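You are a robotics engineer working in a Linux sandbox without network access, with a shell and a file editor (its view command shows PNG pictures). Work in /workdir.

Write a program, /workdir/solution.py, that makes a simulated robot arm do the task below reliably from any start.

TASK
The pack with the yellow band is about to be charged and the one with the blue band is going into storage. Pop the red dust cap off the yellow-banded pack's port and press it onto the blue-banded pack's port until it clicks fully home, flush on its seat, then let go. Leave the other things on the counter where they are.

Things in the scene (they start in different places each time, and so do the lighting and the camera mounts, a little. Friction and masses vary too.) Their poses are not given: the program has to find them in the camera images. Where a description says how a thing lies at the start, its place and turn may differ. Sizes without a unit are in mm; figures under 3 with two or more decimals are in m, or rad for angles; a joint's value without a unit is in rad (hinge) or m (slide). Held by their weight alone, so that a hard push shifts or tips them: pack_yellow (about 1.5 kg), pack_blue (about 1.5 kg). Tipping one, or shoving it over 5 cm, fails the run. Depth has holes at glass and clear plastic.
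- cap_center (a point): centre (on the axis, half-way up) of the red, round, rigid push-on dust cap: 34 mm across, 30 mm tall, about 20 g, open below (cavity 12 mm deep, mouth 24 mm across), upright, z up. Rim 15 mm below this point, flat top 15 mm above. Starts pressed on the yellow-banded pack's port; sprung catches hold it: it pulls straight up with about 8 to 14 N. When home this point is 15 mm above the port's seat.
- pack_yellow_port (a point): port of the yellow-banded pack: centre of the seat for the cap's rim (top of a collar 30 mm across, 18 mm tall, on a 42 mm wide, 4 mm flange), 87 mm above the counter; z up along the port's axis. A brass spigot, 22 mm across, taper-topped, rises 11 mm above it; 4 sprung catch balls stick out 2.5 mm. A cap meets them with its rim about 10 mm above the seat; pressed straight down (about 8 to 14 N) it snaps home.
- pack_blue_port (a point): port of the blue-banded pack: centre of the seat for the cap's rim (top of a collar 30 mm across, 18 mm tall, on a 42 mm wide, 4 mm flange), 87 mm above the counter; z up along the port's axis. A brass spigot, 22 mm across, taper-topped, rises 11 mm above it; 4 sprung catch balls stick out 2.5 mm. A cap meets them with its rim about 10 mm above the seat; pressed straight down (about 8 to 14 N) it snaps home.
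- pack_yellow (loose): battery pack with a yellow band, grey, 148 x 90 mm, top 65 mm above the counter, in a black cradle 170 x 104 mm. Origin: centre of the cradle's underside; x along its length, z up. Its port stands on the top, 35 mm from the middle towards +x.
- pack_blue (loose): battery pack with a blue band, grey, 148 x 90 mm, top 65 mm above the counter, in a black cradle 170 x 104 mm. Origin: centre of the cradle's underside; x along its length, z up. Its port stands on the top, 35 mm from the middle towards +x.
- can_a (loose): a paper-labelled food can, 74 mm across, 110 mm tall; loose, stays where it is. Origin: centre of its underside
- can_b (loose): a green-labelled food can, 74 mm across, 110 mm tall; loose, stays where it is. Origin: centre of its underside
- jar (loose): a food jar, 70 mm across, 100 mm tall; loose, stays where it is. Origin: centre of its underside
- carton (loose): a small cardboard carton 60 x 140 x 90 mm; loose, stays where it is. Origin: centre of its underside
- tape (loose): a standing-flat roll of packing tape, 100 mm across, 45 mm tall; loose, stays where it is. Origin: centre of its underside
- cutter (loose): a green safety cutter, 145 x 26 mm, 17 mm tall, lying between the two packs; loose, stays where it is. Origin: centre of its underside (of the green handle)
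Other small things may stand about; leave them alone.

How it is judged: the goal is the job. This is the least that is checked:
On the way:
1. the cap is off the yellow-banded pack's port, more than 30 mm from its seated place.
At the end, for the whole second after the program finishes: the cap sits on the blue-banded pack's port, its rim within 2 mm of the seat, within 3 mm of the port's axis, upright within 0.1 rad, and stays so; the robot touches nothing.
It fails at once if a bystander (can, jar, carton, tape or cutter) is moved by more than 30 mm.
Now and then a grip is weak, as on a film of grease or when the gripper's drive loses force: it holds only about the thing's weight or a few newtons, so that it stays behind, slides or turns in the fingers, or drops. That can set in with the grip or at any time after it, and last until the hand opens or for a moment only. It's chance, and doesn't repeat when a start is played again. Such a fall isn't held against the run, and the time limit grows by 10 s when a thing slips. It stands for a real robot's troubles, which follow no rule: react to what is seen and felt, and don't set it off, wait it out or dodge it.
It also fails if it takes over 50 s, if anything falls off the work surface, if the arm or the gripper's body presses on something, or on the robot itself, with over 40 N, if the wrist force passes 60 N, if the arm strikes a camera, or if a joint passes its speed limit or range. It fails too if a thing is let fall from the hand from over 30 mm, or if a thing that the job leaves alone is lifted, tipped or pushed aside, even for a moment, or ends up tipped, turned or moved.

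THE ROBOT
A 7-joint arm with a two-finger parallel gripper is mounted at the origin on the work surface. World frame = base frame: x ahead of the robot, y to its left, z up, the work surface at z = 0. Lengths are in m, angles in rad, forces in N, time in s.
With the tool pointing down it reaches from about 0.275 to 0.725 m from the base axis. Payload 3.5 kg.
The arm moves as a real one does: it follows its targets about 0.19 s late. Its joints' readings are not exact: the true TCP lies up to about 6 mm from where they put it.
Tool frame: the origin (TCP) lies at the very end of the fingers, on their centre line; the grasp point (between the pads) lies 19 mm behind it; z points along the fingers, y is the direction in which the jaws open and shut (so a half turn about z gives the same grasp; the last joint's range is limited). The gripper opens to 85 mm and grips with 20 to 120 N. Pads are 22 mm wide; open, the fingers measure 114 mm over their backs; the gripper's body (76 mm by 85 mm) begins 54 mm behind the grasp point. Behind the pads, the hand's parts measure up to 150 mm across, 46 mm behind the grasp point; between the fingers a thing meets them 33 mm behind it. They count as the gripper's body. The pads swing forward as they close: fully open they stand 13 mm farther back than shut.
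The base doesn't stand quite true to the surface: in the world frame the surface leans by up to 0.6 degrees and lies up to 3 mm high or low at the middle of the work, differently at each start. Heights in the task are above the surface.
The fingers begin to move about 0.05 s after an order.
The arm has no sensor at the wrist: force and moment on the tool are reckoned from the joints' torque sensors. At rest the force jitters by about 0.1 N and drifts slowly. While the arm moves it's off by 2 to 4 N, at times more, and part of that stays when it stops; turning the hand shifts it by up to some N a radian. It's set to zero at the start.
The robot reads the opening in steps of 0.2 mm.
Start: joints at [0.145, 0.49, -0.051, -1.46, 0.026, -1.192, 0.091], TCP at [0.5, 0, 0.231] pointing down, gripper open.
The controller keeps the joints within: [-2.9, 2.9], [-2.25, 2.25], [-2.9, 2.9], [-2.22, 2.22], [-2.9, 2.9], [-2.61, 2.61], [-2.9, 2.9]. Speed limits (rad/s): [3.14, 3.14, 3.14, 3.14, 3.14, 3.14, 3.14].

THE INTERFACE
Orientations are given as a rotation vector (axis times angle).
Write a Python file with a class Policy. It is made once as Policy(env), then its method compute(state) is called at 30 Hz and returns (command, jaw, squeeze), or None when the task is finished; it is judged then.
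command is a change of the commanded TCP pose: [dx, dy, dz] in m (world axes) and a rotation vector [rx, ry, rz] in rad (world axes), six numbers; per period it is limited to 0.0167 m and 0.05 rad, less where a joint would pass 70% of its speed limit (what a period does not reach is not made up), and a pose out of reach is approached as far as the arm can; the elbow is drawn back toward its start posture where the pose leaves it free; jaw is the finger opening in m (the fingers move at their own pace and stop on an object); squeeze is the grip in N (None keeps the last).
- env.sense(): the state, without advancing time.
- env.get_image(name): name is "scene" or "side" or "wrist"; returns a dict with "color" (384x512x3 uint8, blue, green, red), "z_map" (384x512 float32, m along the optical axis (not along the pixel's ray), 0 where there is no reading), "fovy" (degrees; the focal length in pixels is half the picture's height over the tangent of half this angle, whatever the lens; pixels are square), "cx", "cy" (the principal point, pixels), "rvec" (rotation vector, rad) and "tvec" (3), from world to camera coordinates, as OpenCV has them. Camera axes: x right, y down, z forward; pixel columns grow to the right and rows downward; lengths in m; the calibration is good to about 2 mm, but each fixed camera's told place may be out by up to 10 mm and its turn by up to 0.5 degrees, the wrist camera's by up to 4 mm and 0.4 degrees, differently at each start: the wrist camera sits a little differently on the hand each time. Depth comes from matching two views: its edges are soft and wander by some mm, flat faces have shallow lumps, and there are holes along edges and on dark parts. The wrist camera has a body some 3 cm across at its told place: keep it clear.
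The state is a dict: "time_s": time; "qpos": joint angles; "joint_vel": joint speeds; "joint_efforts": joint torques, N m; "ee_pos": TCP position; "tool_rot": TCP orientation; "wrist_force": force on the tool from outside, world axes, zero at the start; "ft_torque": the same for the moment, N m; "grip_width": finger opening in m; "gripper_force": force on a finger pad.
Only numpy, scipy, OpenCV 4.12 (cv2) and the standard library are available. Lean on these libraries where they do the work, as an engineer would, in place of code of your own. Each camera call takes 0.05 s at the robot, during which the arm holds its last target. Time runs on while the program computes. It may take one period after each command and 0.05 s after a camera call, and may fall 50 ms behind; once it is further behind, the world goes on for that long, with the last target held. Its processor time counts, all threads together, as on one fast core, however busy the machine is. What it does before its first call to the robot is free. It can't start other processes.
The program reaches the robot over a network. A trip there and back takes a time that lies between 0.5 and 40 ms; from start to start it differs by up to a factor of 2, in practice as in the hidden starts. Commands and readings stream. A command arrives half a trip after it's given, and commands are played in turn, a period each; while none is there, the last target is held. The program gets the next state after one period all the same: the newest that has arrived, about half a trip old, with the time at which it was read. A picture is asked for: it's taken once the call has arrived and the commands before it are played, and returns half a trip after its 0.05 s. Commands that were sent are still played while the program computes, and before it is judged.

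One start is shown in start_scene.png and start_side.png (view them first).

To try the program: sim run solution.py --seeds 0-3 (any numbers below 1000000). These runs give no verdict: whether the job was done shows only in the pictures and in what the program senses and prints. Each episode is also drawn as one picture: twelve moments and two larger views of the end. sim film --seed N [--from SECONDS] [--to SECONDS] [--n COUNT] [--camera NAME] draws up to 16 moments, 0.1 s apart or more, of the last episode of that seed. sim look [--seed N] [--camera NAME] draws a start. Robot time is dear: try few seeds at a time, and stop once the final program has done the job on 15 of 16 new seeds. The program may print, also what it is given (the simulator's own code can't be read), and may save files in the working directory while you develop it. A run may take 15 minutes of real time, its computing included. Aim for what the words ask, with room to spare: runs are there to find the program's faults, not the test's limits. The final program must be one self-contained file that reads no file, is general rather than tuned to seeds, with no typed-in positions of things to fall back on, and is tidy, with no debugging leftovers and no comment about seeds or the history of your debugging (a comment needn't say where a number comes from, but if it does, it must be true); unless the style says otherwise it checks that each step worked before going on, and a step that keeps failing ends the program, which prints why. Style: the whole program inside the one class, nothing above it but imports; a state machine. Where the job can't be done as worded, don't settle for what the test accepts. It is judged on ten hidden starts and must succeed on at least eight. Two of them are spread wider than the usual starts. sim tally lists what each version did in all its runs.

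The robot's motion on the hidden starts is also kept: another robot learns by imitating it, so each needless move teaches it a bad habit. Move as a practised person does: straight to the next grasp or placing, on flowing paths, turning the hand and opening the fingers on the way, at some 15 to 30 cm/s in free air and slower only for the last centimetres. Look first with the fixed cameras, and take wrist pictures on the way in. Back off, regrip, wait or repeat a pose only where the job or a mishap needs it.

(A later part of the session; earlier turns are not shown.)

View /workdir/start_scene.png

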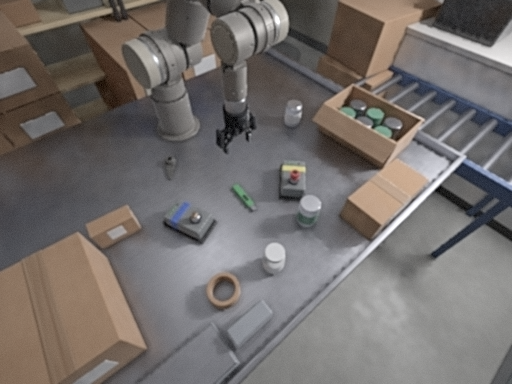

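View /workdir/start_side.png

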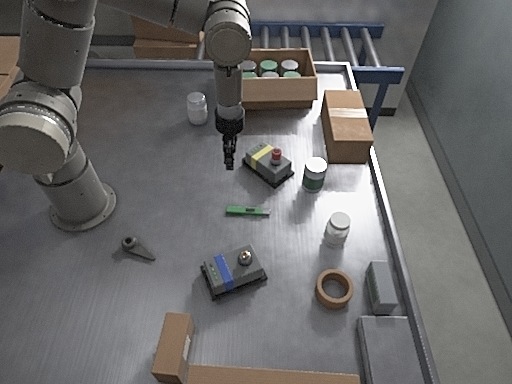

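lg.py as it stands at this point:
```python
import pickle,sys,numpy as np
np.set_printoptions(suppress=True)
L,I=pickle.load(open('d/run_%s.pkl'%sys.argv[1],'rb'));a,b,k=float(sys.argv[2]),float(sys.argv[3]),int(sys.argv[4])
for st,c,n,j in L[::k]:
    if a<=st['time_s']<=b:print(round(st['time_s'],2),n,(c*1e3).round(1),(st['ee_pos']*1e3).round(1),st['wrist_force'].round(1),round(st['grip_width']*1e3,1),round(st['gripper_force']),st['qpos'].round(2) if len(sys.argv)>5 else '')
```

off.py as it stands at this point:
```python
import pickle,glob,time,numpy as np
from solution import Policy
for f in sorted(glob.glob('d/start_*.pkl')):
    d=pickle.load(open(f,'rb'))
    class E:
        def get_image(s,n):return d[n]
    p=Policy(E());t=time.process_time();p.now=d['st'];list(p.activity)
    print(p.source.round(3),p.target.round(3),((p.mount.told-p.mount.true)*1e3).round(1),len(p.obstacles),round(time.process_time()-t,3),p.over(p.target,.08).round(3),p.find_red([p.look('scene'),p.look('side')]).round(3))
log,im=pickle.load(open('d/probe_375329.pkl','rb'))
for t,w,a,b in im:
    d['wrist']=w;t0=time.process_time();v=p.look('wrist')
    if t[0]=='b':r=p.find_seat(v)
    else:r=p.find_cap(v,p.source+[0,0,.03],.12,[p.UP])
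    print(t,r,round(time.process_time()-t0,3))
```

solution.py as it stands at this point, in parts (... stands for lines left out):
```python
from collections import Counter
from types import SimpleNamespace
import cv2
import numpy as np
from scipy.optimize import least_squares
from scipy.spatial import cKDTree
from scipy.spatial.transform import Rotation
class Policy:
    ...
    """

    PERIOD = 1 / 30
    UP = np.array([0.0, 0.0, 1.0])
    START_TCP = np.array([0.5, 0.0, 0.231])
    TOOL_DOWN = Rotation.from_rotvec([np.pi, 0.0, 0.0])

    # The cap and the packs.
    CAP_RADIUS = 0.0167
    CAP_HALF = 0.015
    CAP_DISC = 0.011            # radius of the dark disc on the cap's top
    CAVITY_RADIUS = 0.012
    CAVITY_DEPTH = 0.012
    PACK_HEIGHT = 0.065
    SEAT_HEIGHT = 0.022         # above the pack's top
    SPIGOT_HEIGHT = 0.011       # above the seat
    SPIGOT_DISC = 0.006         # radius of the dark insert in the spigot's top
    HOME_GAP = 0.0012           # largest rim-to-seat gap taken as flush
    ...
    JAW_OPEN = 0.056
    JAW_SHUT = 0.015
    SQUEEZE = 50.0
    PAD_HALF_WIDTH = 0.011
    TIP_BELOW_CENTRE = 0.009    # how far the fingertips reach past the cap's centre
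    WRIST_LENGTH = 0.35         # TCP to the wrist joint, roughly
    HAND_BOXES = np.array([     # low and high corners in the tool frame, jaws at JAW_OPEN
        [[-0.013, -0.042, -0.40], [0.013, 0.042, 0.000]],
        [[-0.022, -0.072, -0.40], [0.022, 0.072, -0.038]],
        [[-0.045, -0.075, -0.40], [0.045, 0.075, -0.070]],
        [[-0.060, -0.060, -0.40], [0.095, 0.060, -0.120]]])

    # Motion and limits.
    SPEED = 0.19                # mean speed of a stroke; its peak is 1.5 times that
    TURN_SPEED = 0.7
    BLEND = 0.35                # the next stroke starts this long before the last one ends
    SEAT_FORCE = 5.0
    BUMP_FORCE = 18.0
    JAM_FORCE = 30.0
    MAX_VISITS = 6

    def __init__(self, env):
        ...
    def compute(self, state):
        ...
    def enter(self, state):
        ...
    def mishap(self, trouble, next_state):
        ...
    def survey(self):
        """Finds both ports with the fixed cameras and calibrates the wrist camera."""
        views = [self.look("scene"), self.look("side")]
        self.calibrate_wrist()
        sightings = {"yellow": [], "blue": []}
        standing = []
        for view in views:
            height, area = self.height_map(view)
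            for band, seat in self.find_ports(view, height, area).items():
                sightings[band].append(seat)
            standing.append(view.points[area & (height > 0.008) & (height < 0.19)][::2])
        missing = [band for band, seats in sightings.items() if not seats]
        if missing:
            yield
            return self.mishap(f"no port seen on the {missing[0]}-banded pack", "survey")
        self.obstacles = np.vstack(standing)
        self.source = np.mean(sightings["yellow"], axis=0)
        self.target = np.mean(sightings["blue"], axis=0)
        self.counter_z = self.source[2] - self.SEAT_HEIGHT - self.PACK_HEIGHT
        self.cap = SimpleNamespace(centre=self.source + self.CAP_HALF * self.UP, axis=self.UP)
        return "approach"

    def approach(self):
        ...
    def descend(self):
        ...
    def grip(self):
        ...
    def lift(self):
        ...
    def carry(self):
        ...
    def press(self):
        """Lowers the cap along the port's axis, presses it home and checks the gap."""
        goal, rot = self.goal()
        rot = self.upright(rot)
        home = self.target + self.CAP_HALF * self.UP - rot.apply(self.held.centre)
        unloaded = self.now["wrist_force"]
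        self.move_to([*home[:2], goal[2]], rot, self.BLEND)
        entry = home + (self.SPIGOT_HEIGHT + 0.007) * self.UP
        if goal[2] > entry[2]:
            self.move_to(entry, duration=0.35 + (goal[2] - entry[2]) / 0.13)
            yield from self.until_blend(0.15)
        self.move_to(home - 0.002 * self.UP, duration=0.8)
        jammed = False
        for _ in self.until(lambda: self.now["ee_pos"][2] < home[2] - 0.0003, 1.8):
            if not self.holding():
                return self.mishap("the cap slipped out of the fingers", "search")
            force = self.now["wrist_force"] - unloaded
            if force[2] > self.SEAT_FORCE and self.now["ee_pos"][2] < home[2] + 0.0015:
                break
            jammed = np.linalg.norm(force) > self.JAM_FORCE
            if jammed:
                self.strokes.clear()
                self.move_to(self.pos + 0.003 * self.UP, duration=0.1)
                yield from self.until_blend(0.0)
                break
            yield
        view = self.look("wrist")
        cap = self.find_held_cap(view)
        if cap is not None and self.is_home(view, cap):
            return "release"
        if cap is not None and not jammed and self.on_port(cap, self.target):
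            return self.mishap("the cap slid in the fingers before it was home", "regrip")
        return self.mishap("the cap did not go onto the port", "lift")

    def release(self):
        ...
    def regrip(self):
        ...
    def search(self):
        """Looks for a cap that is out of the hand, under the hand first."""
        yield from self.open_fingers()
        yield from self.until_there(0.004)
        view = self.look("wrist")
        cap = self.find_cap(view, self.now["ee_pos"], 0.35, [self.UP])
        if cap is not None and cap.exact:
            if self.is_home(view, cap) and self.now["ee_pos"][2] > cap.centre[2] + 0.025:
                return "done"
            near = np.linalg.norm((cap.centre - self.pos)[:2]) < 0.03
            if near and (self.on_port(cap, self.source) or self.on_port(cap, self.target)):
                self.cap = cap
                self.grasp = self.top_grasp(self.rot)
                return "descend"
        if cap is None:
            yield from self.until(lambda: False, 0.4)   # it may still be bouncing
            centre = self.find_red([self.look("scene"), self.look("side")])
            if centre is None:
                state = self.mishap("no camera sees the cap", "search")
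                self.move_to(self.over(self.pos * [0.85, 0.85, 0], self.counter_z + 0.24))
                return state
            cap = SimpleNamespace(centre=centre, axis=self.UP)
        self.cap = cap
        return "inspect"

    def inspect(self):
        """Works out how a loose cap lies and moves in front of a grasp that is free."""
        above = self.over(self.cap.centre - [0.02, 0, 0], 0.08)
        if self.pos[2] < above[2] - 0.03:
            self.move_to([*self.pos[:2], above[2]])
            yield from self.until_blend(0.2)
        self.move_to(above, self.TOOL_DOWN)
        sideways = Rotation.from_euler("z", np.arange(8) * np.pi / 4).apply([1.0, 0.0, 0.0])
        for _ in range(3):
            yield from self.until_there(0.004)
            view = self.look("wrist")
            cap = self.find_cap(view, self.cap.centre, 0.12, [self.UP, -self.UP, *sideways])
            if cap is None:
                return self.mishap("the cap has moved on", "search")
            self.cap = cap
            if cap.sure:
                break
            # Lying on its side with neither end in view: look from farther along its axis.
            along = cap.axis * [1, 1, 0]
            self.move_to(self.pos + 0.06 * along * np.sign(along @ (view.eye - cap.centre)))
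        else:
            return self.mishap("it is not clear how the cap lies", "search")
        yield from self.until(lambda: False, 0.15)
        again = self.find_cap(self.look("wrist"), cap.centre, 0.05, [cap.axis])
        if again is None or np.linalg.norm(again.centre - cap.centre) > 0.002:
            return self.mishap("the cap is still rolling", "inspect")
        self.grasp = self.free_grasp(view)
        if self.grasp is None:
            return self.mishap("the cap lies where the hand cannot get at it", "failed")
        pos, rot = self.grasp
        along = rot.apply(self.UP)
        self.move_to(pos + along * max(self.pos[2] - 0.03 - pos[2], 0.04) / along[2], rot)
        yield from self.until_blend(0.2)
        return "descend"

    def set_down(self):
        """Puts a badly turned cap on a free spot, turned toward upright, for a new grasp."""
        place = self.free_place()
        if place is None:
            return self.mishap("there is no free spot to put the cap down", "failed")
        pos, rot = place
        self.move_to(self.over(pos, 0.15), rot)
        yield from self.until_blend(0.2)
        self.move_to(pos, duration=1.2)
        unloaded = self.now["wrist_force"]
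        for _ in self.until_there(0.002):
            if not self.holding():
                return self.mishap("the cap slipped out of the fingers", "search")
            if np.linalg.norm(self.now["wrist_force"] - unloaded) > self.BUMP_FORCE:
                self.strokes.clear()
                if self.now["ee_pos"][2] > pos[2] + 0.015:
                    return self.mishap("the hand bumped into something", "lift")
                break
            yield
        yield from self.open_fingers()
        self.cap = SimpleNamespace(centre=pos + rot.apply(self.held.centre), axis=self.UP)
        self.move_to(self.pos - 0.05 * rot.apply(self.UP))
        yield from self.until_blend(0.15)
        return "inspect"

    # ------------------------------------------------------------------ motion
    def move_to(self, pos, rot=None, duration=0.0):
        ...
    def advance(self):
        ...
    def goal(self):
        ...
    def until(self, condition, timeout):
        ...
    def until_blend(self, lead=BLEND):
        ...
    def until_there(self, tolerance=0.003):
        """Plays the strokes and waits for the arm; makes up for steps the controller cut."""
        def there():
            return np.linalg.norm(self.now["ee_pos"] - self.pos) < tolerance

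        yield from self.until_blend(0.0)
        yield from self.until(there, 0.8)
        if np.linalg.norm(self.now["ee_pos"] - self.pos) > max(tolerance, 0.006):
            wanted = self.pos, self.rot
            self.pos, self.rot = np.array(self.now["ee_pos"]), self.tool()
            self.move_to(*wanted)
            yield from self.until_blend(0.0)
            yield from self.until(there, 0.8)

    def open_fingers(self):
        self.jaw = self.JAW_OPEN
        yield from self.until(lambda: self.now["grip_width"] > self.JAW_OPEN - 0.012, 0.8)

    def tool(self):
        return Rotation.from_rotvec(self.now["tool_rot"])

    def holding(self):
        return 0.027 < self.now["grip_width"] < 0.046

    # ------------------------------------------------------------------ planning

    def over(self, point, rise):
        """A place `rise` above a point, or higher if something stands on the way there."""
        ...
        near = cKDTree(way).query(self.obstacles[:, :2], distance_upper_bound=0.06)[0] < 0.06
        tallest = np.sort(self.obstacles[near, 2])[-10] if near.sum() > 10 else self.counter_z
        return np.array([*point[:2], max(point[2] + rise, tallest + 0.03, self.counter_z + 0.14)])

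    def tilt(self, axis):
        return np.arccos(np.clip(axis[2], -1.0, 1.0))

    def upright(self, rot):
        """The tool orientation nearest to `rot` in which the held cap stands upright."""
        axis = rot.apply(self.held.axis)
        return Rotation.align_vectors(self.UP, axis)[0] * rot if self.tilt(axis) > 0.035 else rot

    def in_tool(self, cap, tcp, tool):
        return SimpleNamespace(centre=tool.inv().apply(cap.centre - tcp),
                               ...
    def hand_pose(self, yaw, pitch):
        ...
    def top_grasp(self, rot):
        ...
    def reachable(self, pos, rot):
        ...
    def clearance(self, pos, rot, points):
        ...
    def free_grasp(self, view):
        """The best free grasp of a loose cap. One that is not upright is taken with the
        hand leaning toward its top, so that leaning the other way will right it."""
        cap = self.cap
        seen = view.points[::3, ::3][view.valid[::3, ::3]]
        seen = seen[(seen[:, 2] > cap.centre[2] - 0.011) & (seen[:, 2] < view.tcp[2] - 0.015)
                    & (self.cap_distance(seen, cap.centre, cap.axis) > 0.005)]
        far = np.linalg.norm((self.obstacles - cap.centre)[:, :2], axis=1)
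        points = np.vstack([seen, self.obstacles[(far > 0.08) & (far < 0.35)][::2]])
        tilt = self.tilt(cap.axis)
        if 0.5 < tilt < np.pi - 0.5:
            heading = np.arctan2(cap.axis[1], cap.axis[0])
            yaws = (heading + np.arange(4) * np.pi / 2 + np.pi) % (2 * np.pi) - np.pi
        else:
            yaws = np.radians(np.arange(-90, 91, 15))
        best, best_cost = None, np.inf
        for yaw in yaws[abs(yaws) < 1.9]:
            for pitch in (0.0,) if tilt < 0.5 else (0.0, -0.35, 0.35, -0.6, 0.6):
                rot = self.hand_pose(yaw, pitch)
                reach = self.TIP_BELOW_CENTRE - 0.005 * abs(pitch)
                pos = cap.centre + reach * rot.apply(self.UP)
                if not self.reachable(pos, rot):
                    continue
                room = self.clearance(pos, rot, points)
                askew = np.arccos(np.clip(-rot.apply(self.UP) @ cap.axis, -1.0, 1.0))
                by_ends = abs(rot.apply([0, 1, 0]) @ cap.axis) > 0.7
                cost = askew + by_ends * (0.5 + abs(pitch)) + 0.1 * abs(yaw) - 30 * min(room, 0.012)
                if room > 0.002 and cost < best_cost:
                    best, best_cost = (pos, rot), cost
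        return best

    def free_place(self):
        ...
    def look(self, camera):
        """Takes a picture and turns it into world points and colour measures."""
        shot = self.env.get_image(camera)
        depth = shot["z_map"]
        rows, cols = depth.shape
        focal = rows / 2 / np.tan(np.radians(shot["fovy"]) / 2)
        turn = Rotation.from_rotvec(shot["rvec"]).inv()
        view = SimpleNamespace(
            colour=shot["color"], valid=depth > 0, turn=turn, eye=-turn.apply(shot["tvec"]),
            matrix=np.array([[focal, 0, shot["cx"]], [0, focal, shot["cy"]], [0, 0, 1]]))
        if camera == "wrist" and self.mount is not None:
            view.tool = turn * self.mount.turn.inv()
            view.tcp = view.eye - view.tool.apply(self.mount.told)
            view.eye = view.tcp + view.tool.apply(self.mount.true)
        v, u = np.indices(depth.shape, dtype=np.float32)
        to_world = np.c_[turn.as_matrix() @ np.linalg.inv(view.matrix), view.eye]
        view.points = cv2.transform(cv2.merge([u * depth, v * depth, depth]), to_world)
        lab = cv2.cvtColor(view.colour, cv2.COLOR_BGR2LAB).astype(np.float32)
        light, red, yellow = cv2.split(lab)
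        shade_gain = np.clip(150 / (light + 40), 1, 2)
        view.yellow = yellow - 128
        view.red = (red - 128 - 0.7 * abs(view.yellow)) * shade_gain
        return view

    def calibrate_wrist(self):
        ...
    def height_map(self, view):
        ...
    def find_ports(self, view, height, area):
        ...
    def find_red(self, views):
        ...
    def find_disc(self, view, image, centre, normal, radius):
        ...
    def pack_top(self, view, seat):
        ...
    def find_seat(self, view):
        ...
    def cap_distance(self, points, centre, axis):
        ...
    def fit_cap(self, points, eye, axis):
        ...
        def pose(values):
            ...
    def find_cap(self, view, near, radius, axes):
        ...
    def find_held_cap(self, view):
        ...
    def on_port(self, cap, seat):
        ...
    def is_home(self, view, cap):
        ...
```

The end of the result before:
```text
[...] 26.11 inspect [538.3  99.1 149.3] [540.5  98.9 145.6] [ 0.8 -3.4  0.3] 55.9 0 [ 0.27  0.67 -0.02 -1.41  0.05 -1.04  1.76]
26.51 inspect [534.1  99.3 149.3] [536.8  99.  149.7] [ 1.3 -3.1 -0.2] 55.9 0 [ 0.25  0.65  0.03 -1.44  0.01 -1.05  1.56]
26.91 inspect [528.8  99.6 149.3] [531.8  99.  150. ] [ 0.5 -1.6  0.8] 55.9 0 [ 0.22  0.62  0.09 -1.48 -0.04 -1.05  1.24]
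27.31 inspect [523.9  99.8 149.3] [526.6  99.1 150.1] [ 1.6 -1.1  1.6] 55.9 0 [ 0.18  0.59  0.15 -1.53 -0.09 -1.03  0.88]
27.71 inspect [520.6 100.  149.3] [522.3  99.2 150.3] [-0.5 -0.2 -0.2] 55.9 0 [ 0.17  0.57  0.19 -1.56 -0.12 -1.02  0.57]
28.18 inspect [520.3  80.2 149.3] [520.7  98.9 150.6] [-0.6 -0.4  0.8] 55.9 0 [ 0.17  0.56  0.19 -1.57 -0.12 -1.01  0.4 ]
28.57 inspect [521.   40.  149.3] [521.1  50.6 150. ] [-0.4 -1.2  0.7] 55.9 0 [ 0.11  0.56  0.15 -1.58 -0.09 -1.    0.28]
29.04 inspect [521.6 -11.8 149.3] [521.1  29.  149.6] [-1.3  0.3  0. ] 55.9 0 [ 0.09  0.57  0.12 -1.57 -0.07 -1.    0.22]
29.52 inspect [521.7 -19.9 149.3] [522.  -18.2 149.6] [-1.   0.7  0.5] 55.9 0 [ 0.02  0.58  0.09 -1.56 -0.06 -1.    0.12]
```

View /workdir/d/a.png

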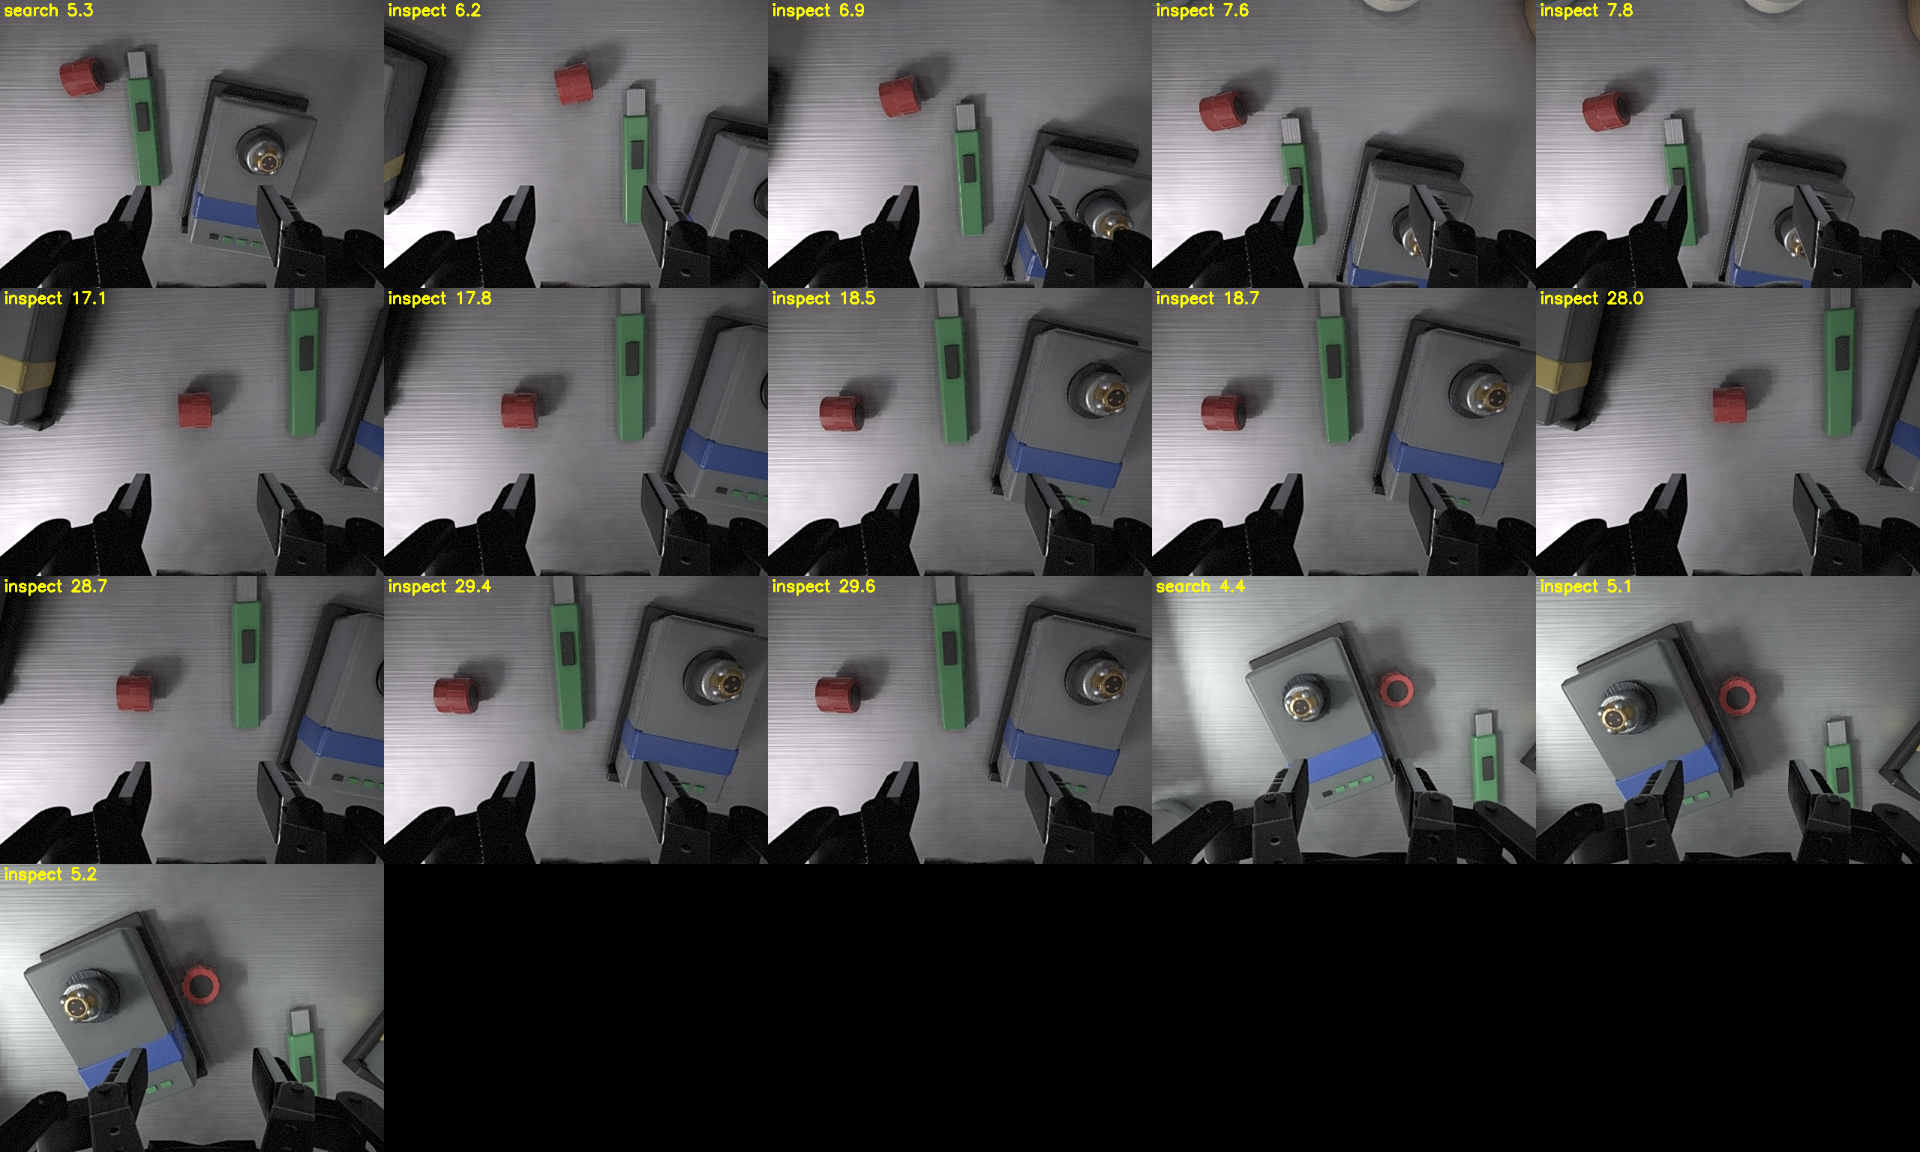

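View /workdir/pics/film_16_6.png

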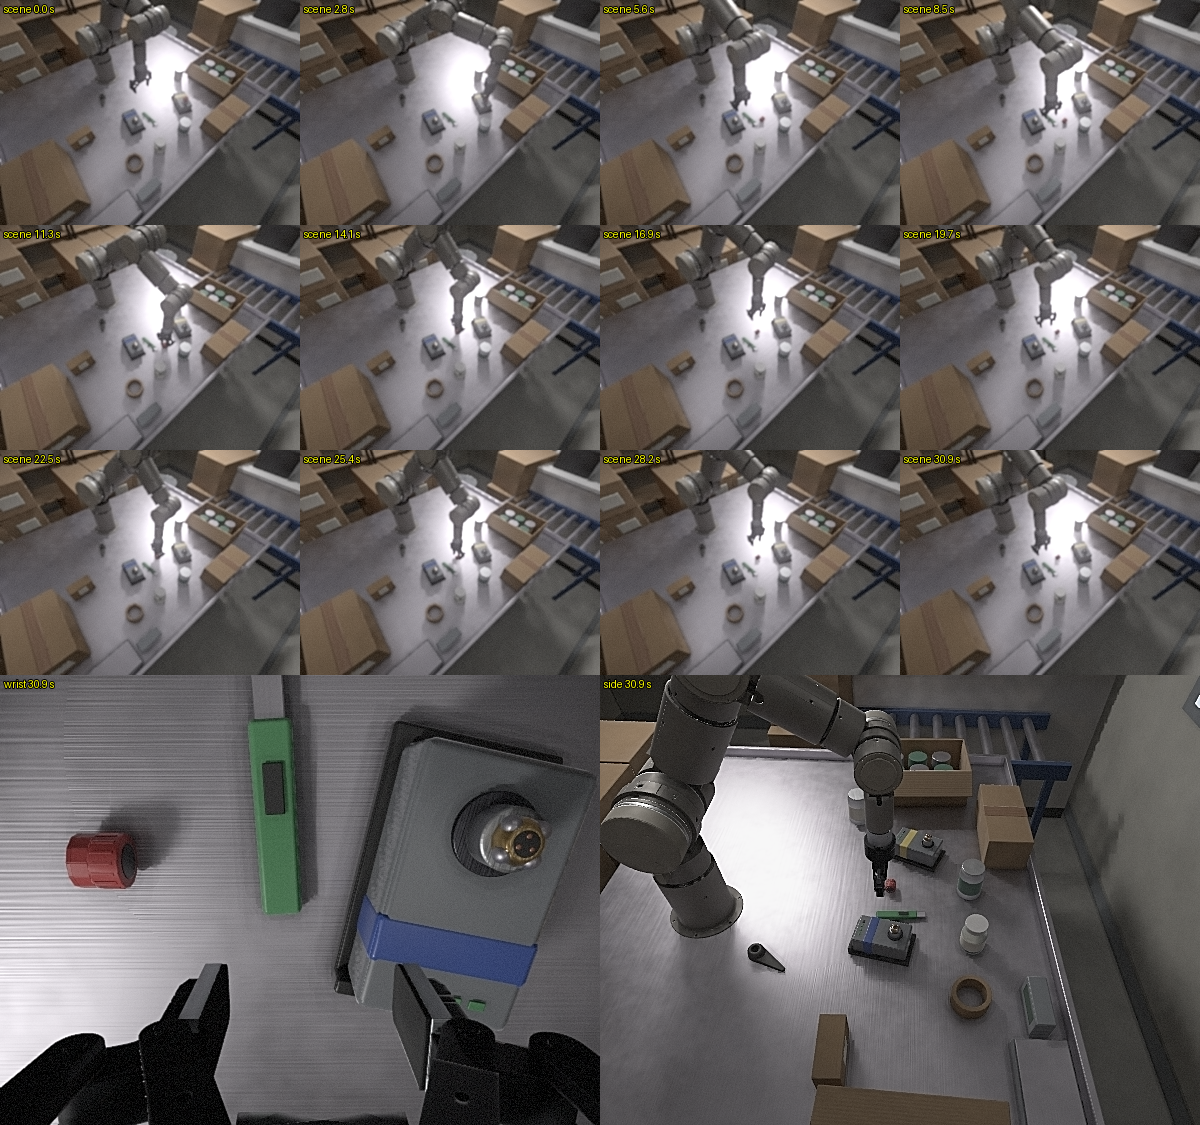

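```bash
cd /workdir; cat > off2.py <<'E'
import pickle,sys,numpy as np
from solution import *
np.set_printoptions(suppress=True,precision=3)
def load(id):
    L,I=pickle.load(open('d/run_%s.pkl'%id,'rb'));d={n:i for n,s,t,i in I[:3]}
    class E:
        def get_image(s,n):return d[n]
    p=Policy(E());p.now=L[0][0];list(p.activity);return p,d,I,L
if __name__=='__main__':
  for id,ts in(('370020',(7.6,18.5,29.4)),('368781',(5.1,))):
    p,d,I,L=load(id)
    for t in ts:
        d['wrist']=min(I,key=lambda x:abs(x[2]-t))[3];v=p.look('wrist')
        side=Rotation.from_euler("z", np.arange(8) * np.pi / 4).apply([1.0, 0.0, 0.0])
        p.cap=p.find_cap(v,v.tcp,.3,[p.UP,-p.UP,*side]);print(id,t,p.cap)
        oc=Policy.clearance
        def cl(pos,rot,pts):
            r=oc(p,pos,rot,pts)
            loc=rot.inv().apply(pts-pos)[:,None];o=np.linalg.norm(np.maximum(np.maximum(p.HAND_BOXES[:,0]-loc,loc-p.HAND_BOXES[:,1]),0),axis=2).min(1)
            print('   ',rot.apply([0,0,1]),rot.apply([0,1,0]),round(r,4),(o<.002).sum(),loc[o.argmin(),0],pts[o.argmin()]-p.cap.centre);return r
        p.clearance=cl;print(p.free_grasp(v))
E
python3 off2.py; python3 lg.py 370020 1 3.6 5 q
```

```text
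370020 7.6 namespace(centre=array([0.656, 0.062, 0.026]), axis=array([ 0.248, -0.969,  0.021]), misfit=np.float64(0.0004755124803108096), sure=True, exact=False)
    [-0. -0. -1.] [-0.969 -0.248  0.   ] 0.0062 0 [-0.019 -0.018  0.001] [ 0.012  0.023 -0.01 ]
    [-0.085  0.332 -0.939] [-0.969 -0.248  0.   ] 0.0 8 [ 0.034  0.069 -0.072] [-0.054 -0.069  0.049]
    [ 0.085 -0.332 -0.939] [-0.969 -0.248  0.   ] 0.006 0 [-0.019 -0.    -0.018] [-0.005  0.021  0.004]
    [-0.14   0.547 -0.825] [-0.969 -0.248  0.   ] 0.0 13 [ 0.017  0.069 -0.077] [-0.054 -0.069  0.049]
    [ 0.14  -0.547 -0.825] [-0.969 -0.248  0.   ] 0.0027 0 [-0.016 -0.    -0.021] [-0.005  0.021  0.004]
    [ 0. -0. -1.] [ 0.248 -0.969  0.   ] 0.0 5 [ 0.005 -0.023 -0.011] [-0.001  0.024  0.002]
    [ 0.332  0.085 -0.939] [ 0.248 -0.969  0.   ] 0.0 10 [ 0.005 -0.023 -0.007] [-0.001  0.024  0.002]
    [ 0.  0. -1.] [0.969 0.248 0.   ] 0.0062 0 [0.019 0.018 0.001] [ 0.012  0.023 -0.01 ]
    [ 0.085 -0.332 -0.939] [0.969 0.248 0.   ] 0.006 0 [ 0.019  0.    -0.018] [-0.005  0.021  0.004]
    [-0.085  0.332 -0.939] [0.969 0.248 0.   ] 0.0 8 [-0.034 -0.069 -0.072] [-0.054 -0.069  0.049]
    [ 0.14  -0.547 -0.825] [0.969 0.248 0.   ] 0.0 19 [ 0.088  0.04  -0.187] [-0.005  0.179  0.099]
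    [-0.14   0.547 -0.825] [0.969 0.248 0.   ] 0.0 11 [-0.017 -0.069 -0.077] [-0.054 -0.069  0.049]
(array([0.656, 0.062, 0.017]), Rotation.from_matrix(array([[ 0.248, -0.969, -0.   ],
                            [-0.969, -0.248, -0.   ],
                            [ 0.   ,  0.   , -1.   ]])))
370020 18.5 namespace(centre=array([0.536, 0.104, 0.026]), axis=array([ 0.003, -0.999,  0.033]), misfit=np.float64(0.0004606955244603433), sure=True, exact=False)
    [-0. -0. -1.] [-1.    -0.003  0.   ] 0.0075 0 [-0.02  -0.015 -0.   ] [ 0.015  0.021 -0.009]
    [-0.001  0.343 -0.939] [-1.    -0.003  0.   ] 0.0 3 [ 0.036  0.022 -0.127] [-0.022 -0.075  0.1  ]
    [ 0.001 -0.343 -0.939] [-1.    -0.003  0.   ] 0.0076 0 [-0.021 -0.008 -0.014] [ 0.008  0.022 -0.   ]
    [-0.002  0.565 -0.825] [-1.    -0.003  0.   ] 0.0 16 [ 0.036  0.047 -0.072] [-0.046 -0.067  0.034]
    [ 0.002 -0.565 -0.825] [-1.    -0.003  0.   ] 0.0052 0 [-0.018 -0.008 -0.018] [ 0.008  0.022 -0.   ]
    [ 0. -0. -1.] [ 0.003 -1.     0.   ] 0.0 4 [ 0.008 -0.022 -0.009] [ 0.008  0.022 -0.   ]
    [-0.343 -0.001 -0.939] [ 0.003 -1.     0.   ] 0.0 3 [ 0.008 -0.022 -0.01 ] [ 0.008  0.022 -0.   ]
    [ 0.343  0.001 -0.939] [ 0.003 -1.     0.   ] 0.0 4 [ 0.007 -0.022 -0.004] [ 0.008  0.022 -0.   ]
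    [ 0.  0. -1.] [1.    0.003 0.   ] 0.0075 0 [ 0.02   0.015 -0.   ] [ 0.015  0.021 -0.009]
    [ 0.001 -0.343 -0.939] [1.    0.003 0.   ] 0.0076 0 [ 0.021  0.008 -0.014] [ 0.008  0.022 -0.   ]
    [-0.001  0.343 -0.939] [1.    0.003 0.   ] 0.0 3 [-0.036 -0.022 -0.127] [-0.022 -0.075  0.1  ]
    [ 0.002 -0.565 -0.825] [1.    0.003 0.   ] 0.0 6 [ 0.093  0.038 -0.125] [0.037 0.144 0.045]
    [-0.002  0.565 -0.825] [1.    0.003 0.   ] 0.0 5 [-0.036 -0.047 -0.072] [-0.046 -0.067  0.034]
(array([0.536, 0.104, 0.017]), Rotation.from_matrix(array([[ 0.003, -1.   , -0.   ],
                            [-1.   , -0.003, -0.   ],
                            [ 0.   ,  0.   , -1.   ]])))
370020 29.4 namespace(centre=array([0.541, 0.105, 0.026]), axis=array([-0.025, -0.999,  0.031]), misfit=np.float64(0.0004588793317123829), sure=True, exact=False)
    [-0.  0. -1.] [-1.     0.025  0.   ] 0.0 2 [ 0.041  0.068 -0.09 ] [-0.07  -0.039  0.081]
    [ 0.009  0.343 -0.939] [-1.     0.025  0.   ] 0.0 6 [ 0.051  0.032 -0.12 ] [-0.035 -0.086  0.089]
    [-0.009 -0.343 -0.939] [-1.     0.025  0.   ] 0.0 1 [-0.011  0.021 -0.   ] [-0.021  0.008 -0.01 ]
    [ 0.014  0.564 -0.825] [-1.     0.025  0.   ] 0.0 11 [ 0.083  0.021 -0.182] [-0.025 -0.168  0.098]
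    [-0.014 -0.564 -0.825] [-1.     0.025  0.   ] 0.0 1 [-0.012  0.021 -0.002] [-0.021  0.008 -0.01 ]
    [-0. -0. -1.] [-0.025 -1.     0.   ] 0.0 6 [ 0.006 -0.023 -0.008] [ 0.006  0.022 -0.001]
    [-0.343  0.009 -0.939] [-0.025 -1.     0.   ] 0.0 6 [ 0.009 -0.027 -0.001] [ 0.007  0.027 -0.009]
    [ 0.343 -0.009 -0.939] [-0.025 -1.     0.   ] 0.0 6 [ 0.005 -0.023 -0.005] [ 0.006  0.022 -0.001]
    [ 0. -0. -1.] [ 1.    -0.025  0.   ] 0.0 2 [-0.041 -0.068 -0.09 ] [-0.07  -0.039  0.081]
    [-0.009 -0.343 -0.939] [ 1.    -0.025  0.   ] 0.0 1 [ 0.011 -0.021 -0.   ] [-0.021  0.008 -0.01 ]
    [ 0.009  0.343 -0.939] [ 1.    -0.025  0.   ] 0.0 6 [-0.051 -0.032 -0.12 ] [-0.035 -0.086  0.089]
    [-0.014 -0.564 -0.825] [ 1.    -0.025  0.   ] 0.0 8 [ 0.012 -0.021 -0.002] [-0.021  0.008 -0.01 ]
    [ 0.014  0.564 -0.825] [ 1.    -0.025  0.   ] 0.0 6 [-0.021 -0.032 -0.128] [-0.035 -0.086  0.089]
None
368781 5.1 namespace(centre=array([0.595, 0.158, 0.023]), axis=array([-0.004, -0.016,  1.   ]), misfit=np.float64(0.0005689037101657383), sure=True, exact=True)
    [-0. -0. -1.] [-1. -0.  0.] 0.0 202 [-0.012  0.041 -0.006] [-0.041  0.012 -0.003]
    [-0. -0. -1.] [-0.966 -0.259  0.   ] 0.0 11 [-0.04   0.011 -0.114] [-0.021  0.035  0.105]
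    [-0. -0. -1.] [-0.866 -0.5    0.   ] 0.0 17 [-0.041  0.001 -0.114] [-0.021  0.035  0.105]
    [-0. -0. -1.] [-0.707 -0.707  0.   ] 0.0 324 [-0.006 -0.072 -0.057] [0.046 0.055 0.048]
    [-0. -0. -1.] [-0.5   -0.866  0.   ] 0.0 735 [ 0.014 -0.072 -0.055] [0.048 0.055 0.046]
    [-0. -0. -1.] [-0.259 -0.966  0.   ] 0.0 836 [ 0.021 -0.071 -0.06 ] [0.038 0.063 0.051]
    [ 0. -0. -1.] [ 0. -1.  0.] 0.0 867 [ 0.022 -0.044 -0.038] [0.022 0.044 0.029]
    [ 0. -0. -1.] [ 0.259 -0.966  0.   ] 0.0 923 [ 0.037 -0.075 -0.071] [0.016 0.082 0.062]
    [ 0. -0. -1.] [ 0.5   -0.866  0.   ] 0.0 870 [ 0.013 -0.023 -0.003] [-0.     0.027 -0.006]
    [ 0. -0. -1.] [ 0.707 -0.707  0.   ] 0.0 647 [ 0.012 -0.022 -0.004] [-0.007  0.025 -0.005]
    [ 0. -0. -1.] [ 0.866 -0.5    0.   ] 0.0 548 [ 0.013 -0.023 -0.005] [-0.013  0.022 -0.004]
    [ 0. -0. -1.] [ 0.966 -0.259  0.   ] 0.0 403 [ 0.012 -0.027 -0.002] [-0.024  0.018 -0.007]
    [ 0. -0. -1.] [ 1. -0.  0.] 0.0 202 [ 0.012 -0.041 -0.006] [-0.041  0.012 -0.003]
None
1.03 approach [587.5 136.6 191.5] [554.2  84.8 205.7] [-1.4  0.2  0.1] 56.1 0 [ 0.24  0.63  0.03 -1.29 -0.02 -1.22  0.26]
1.2 approach [611.2 173.8 180.8] [577.7 121.9 194.6] [-1.2 -1.2  2.3] 56.1 0 [ 0.27  0.7   0.07 -1.2  -0.04 -1.25  0.33]
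1.37 approach [632.4 206.8 171.2] [601.3 159.5 183.2] [-1.  -0.3  1.2] 56.1 0 [ 0.29  0.77  0.11 -1.08 -0.08 -1.3   0.39]
1.61 descend [648.5 232.3 162.4] [631.2 208.3 167.8] [-0.1  0.4  0.6] 56.1 0 [ 0.33  0.89  0.19 -0.89 -0.15 -1.38  0.47]
1.77 descend [656.  246.4 144.8] [642.9 226.1 161.3] [-1.7 -1.4 -0.8] 56.1 0 [ 0.34  0.94  0.22 -0.81 -0.18 -1.42  0.5 ]
1.94 descend [656.7 248.6 124.5] [651.6 242.4 147.3] [-0.2  0.9 -0.1] 56.1 0 [ 0.35  0.98  0.25 -0.74 -0.21 -1.44  0.52]
2.11 descend [656.7 248.6 107.7] [655.4 247.8 130.5] [-1.   0.6  0.2] 56.1 0 [ 0.35  1.01  0.26 -0.74 -0.22 -1.41  0.53]
2.27 descend [656.7 248.6 102.3] [656.1 249.  114.6] [-1.1  0.2  0.2] 56.1 0 [ 0.35  1.02  0.25 -0.76 -0.22 -1.38  0.53]
2.44 descend [656.7 248.6 102.3] [656.1 248.6 105.2] [-1.1 -0.2 -0.2] 56.1 0 [ 0.35  1.03  0.25 -0.77 -0.22 -1.36  0.53]
2.61 grip [656.7 248.6 102.3] [656.9 248.7 103.9] [-0.4 -0.1  0.2] 56.1 0 [ 0.35  1.03  0.25 -0.78 -0.22 -1.35  0.53]
2.77 grip [656.7 248.6 102.3] [656.9 248.4 103.5] [-2.2  1.4 17.5] 33.0 27 [ 0.35  1.03  0.25 -0.78 -0.22 -1.35  0.53]
2.94 lift [656.7 248.6 109.2] [657.2 248.6 103.7] [-1.2 -0.5  7.6] 32.2 50 [ 0.35  1.03  0.25 -0.78 -0.22 -1.35  0.53]
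3.11 lift [656.7 248.6 125.6] [655.6 248.2 104. ] [ 4.1 -1.2 -4.1] 32.2 50 [ 0.35  1.03  0.26 -0.78 -0.23 -1.36  0.53]
3.27 lift [656.7 248.6 145.1] [655.2 248.6 117.6] [ 0.  -0.7 -0.6] 32.2 51 [ 0.35  1.02  0.27 -0.76 -0.23 -1.39  0.53]
3.44 carry [656.3 247.4 161.4] [657.1 248.8 138.7] [-0.1 -0.4 -0.6] 32.2 51 [ 0.35  1.    0.28 -0.73 -0.24 -1.43  0.53]
```

```bash
cd /workdir; python3 - <<'E'
s=open('solution.py').read()
def rep(a,b):
    global s
    assert s.count(a)==1,a
    s=s.replace(a,b)
rep('''        view.points = cv2.transform(''','''        # Soft depth edges leave points in mid-air; `solid` leaves those out.
        step = cv2.morphologyEx(depth, cv2.MORPH_GRADIENT, np.ones((3, 3)))
        view.solid = step < 0.02 * depth
        view.points = cv2.transform(''')
rep('''            standing.append(view.points[area & (height > 0.008) & (height < 0.19)][::2])
''','''            standing.append(view.points[area & view.solid & (height > 0.008) & (height < 0.19)])
''')
rep("self.obstacles = np.vstack(standing)","self.obstacles = np.vstack(standing)[::2]")
rep("seen = view.points[::3, ::3][view.valid[::3, ::3]]","seen = view.points[::3, ::3][view.solid[::3, ::3]]")
rep("cap.centre, cap.axis) > 0.005)]","cap.centre, cap.axis) > 0.007)]")
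rep("(far > 0.08) & (far < 0.35)","(far > 0.09) & (far < 0.35)")
rep('''        tilt = self.tilt(cap.axis)
        if 0.5 < tilt < np.pi - 0.5:
''','''        if self.on_side(cap):
''')
rep("np.arange(-90, 91, 15)","np.arange(-90, 91, 7.5)")
rep("for pitch in (0.0,) if tilt < 0.5 else (0.0, -0.35, 0.35, -0.6, 0.6):","for pitch in (0.0, -0.35, 0.35, -0.55, 0.55):")
rep("0.1 * abs(yaw) - 30","0.1 * abs(yaw - self.yaw()) - 30")
rep('''                cost = askew + by_ends * (0.5 + abs(pitch)) + 0.1 * abs(yaw - self.yaw()) - 30 * min(room, 0.012)
''','''                cost = (askew + by_ends * (0.5 + abs(pitch)) + 0.1 * abs(yaw - self.yaw())
                        - 30 * min(room, 0.012))
''')
rep('''    def holding(self):
''','''    def yaw(self):
        jaws = self.rot.apply([0.0, 1.0, 0.0])
        return np.arctan2(jaws[0], -jaws[1])

    def holding(self):
''')
rep('''    def upright(self, rot):
''','''    def on_side(self, cap):
        return abs(cap.axis[2]) < 0.85

    def upright(self, rot):
''')
a=s.index('        above = self.over(self.cap.centre - [0.02');b=s.index('        yield from self.until(lambda: False, 0.15)')
s=s[:a]+'''        rot = self.hand_pose(self.yaw(), 0.0)
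        camera = rot.apply(self.mount.true) * [1, 1, 0]
        for attempt in range(3):
            # A cap on its side is viewed from along its axis, so that one end shows.
            standoff = 0.7 * camera
            if self.on_side(self.cap):
                along = self.cap.axis * [1, 1, 0]
                standoff = (0.11 + 0.015 * attempt) * along * np.sign(along @ camera + 1e-6)
            above = self.over(self.cap.centre + standoff - camera, 0.06)
            if self.pos[2] < above[2] - 0.03:
                self.move_to([*self.goal()[0][:2], above[2]])
                yield from self.until_blend()
            self.move_to(above, rot)
            yield from self.until_there(0.004)
            view = self.look("wrist")
            cap = self.find_cap(view, self.cap.centre, 0.12, self.ANY_WAY_UP)
            if cap is None:
                return self.mishap("the cap has moved on", "search")
            self.cap = cap
            if cap.sure:
                break
        else:
            return self.mishap("it is not clear how the cap lies", "search")
'''+s[b:]
rep('''    # The cap and the packs.
''','''    ANY_WAY_UP = np.vstack([UP, -UP, Rotation.from_euler(
        "z", np.arange(8) * np.pi / 4).apply([1.0, 0.0, 0.0])])

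    # The cap and the packs.
''')
rep("0.0, 0.0])\n\n    ANY","0.0, 0.0])\n    ANY")
rep('''self.now["ee_pos"], 0.35, [self.UP])''','''self.now["ee_pos"], 0.35, self.ANY_WAY_UP)''')
rep("TURN_SPEED = 0.7","TURN_SPEED = 0.85")
rep('''        self.cap = SimpleNamespace(centre=pos + rot.apply(self.held.centre), axis=self.UP)
''','''        self.cap = SimpleNamespace(centre=pos + rot.apply(self.held.centre),
                                   axis=rot.apply(self.held.axis))
''')
rep("> max(tolerance, 0.006):","> max(tolerance, 0.002):")
rep('''            yield from self.until_blend(0.15)
        self.move_to(home -''','''            yield from self.until_blend(0.15)
            astray = np.linalg.norm((self.now["ee_pos"] - home)[:2]) > 0.004
            if astray or self.visits["press"] > 1:
                yield from self.until_there(0.001)
        self.move_to(home -''')
rep('''        [[-0.022, -0.072, -0.40], [0.022, 0.072, -0.038]],
        [[-0.045, -0.075, -0.40], [0.045, 0.075, -0.070]],
''','''        [[-0.020, -0.057, -0.40], [0.020, 0.057, -0.038]],
        [[-0.020, -0.072, -0.40], [0.020, 0.072, -0.055]],
        [[-0.040, -0.045, -0.40], [0.040, 0.045, -0.072]],
''')
open('solution.py','w').write(s)
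E
cat > off3.py <<'E'
from off2 import *
p,d,I,L=load('370020')
for t in(7.6,4.5):
  pass
d['wrist']=min(I,key=lambda x:abs(x[2]-7.6))[3];v=p.look('wrist')
P=v.tool.inv().apply(v.points[v.solid]-v.tcp)*1e3
for z in range(0,-110,-6):
    q=P[(P[:,2]<z)&(P[:,2]>z-6)]
    if len(q)>5:print(z,len(q),np.percentile(abs(q[:,1]),[1,99.5]).round(),np.percentile(q[:,0],99.5).round())
E
python3 off3.py; python3 off2.py | grep -v '^    '; python3 off.py | head -6
```

```text
-12 66 [28. 39.] 12.0
-18 172 [28. 40.] 12.0
-24 212 [28. 41.] 12.0
-30 221 [28. 40.] 12.0
-36 161 [28. 34.] 12.0
-42 493 [28. 34.] 12.0
-48 446 [30. 53.] 14.0
-54 1490 [28. 59.] 14.0
-60 2498 [29. 59.] 13.0
-66 441 [22. 61.] 17.0
-72 828 [ 4. 61.] 18.0
-78 433 [17. 58.] 18.0
-84 75 [16. 27.] 18.0
370020 7.6 namespace(centre=array([0.656, 0.062, 0.026]), axis=array([ 0.248, -0.969,  0.021]), misfit=np.float64(0.0004755124803108096), sure=True, exact=False)
(array([0.655, 0.065, 0.02 ]), Rotation.from_matrix(array([[-0.211,  0.969, -0.129],
370020 18.5 namespace(centre=array([0.536, 0.104, 0.026]), axis=array([ 0.003, -0.999,  0.033]), misfit=np.float64(0.0004606955244603433), sure=True, exact=False)
(array([0.536, 0.107, 0.021]), Rotation.from_matrix(array([[-0.003,  1.   , -0.002],
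370020 29.4 namespace(centre=array([0.541, 0.105, 0.026]), axis=array([-0.025, -0.999,  0.031]), misfit=np.float64(0.0004588793317123829), sure=True, exact=False)
(array([0.541, 0.108, 0.021]), Rotation.from_matrix(array([[ 0.022,  1.   ,  0.013],
368781 5.1 namespace(centre=array([0.595, 0.158, 0.023]), axis=array([-0.004, -0.016,  1.   ]), misfit=np.float64(0.0005689037101657383), sure=True, exact=True)
(array([0.595, 0.158, 0.014]), Rotation.from_matrix(array([[ 0.383, -0.924, -0.   ],
[0.598 0.11  0.087] [ 0.517 -0.267  0.082] [-3.5  1.6  0. ] 7362 0.11 [ 0.517 -0.267  0.162] [0.6   0.099 0.11 ]
[ 0.612 -0.199  0.079] [0.625 0.046 0.078] [0.1 1.2 0. ] 7328 0.144 [0.625 0.046 0.158] [ 0.622 -0.205  0.108]
[0.594 0.125 0.092] [ 0.514 -0.103  0.093] [0.4 1.2 0. ] 7253 0.144 [ 0.514 -0.103  0.173] [0.604 0.115 0.12 ]
[0.6   0.095 0.095] [ 0.502 -0.051  0.094] [-2.5  2.4  0. ] 7439 0.146 [ 0.502 -0.051  0.174] [0.595 0.084 0.101]
[ 0.468 -0.25   0.086] [0.6   0.197 0.09 ] [2.3 2.1 0. ] 6819 0.155 [0.6   0.197 0.17 ] [ 0.464 -0.262  0.104]
[ 0.574 -0.232  0.082] [0.584 0.227 0.082] [-2.  -1.6  0. ] 7623 0.144 [0.584 0.227 0.162] [ 0.589 -0.229  0.108]
```

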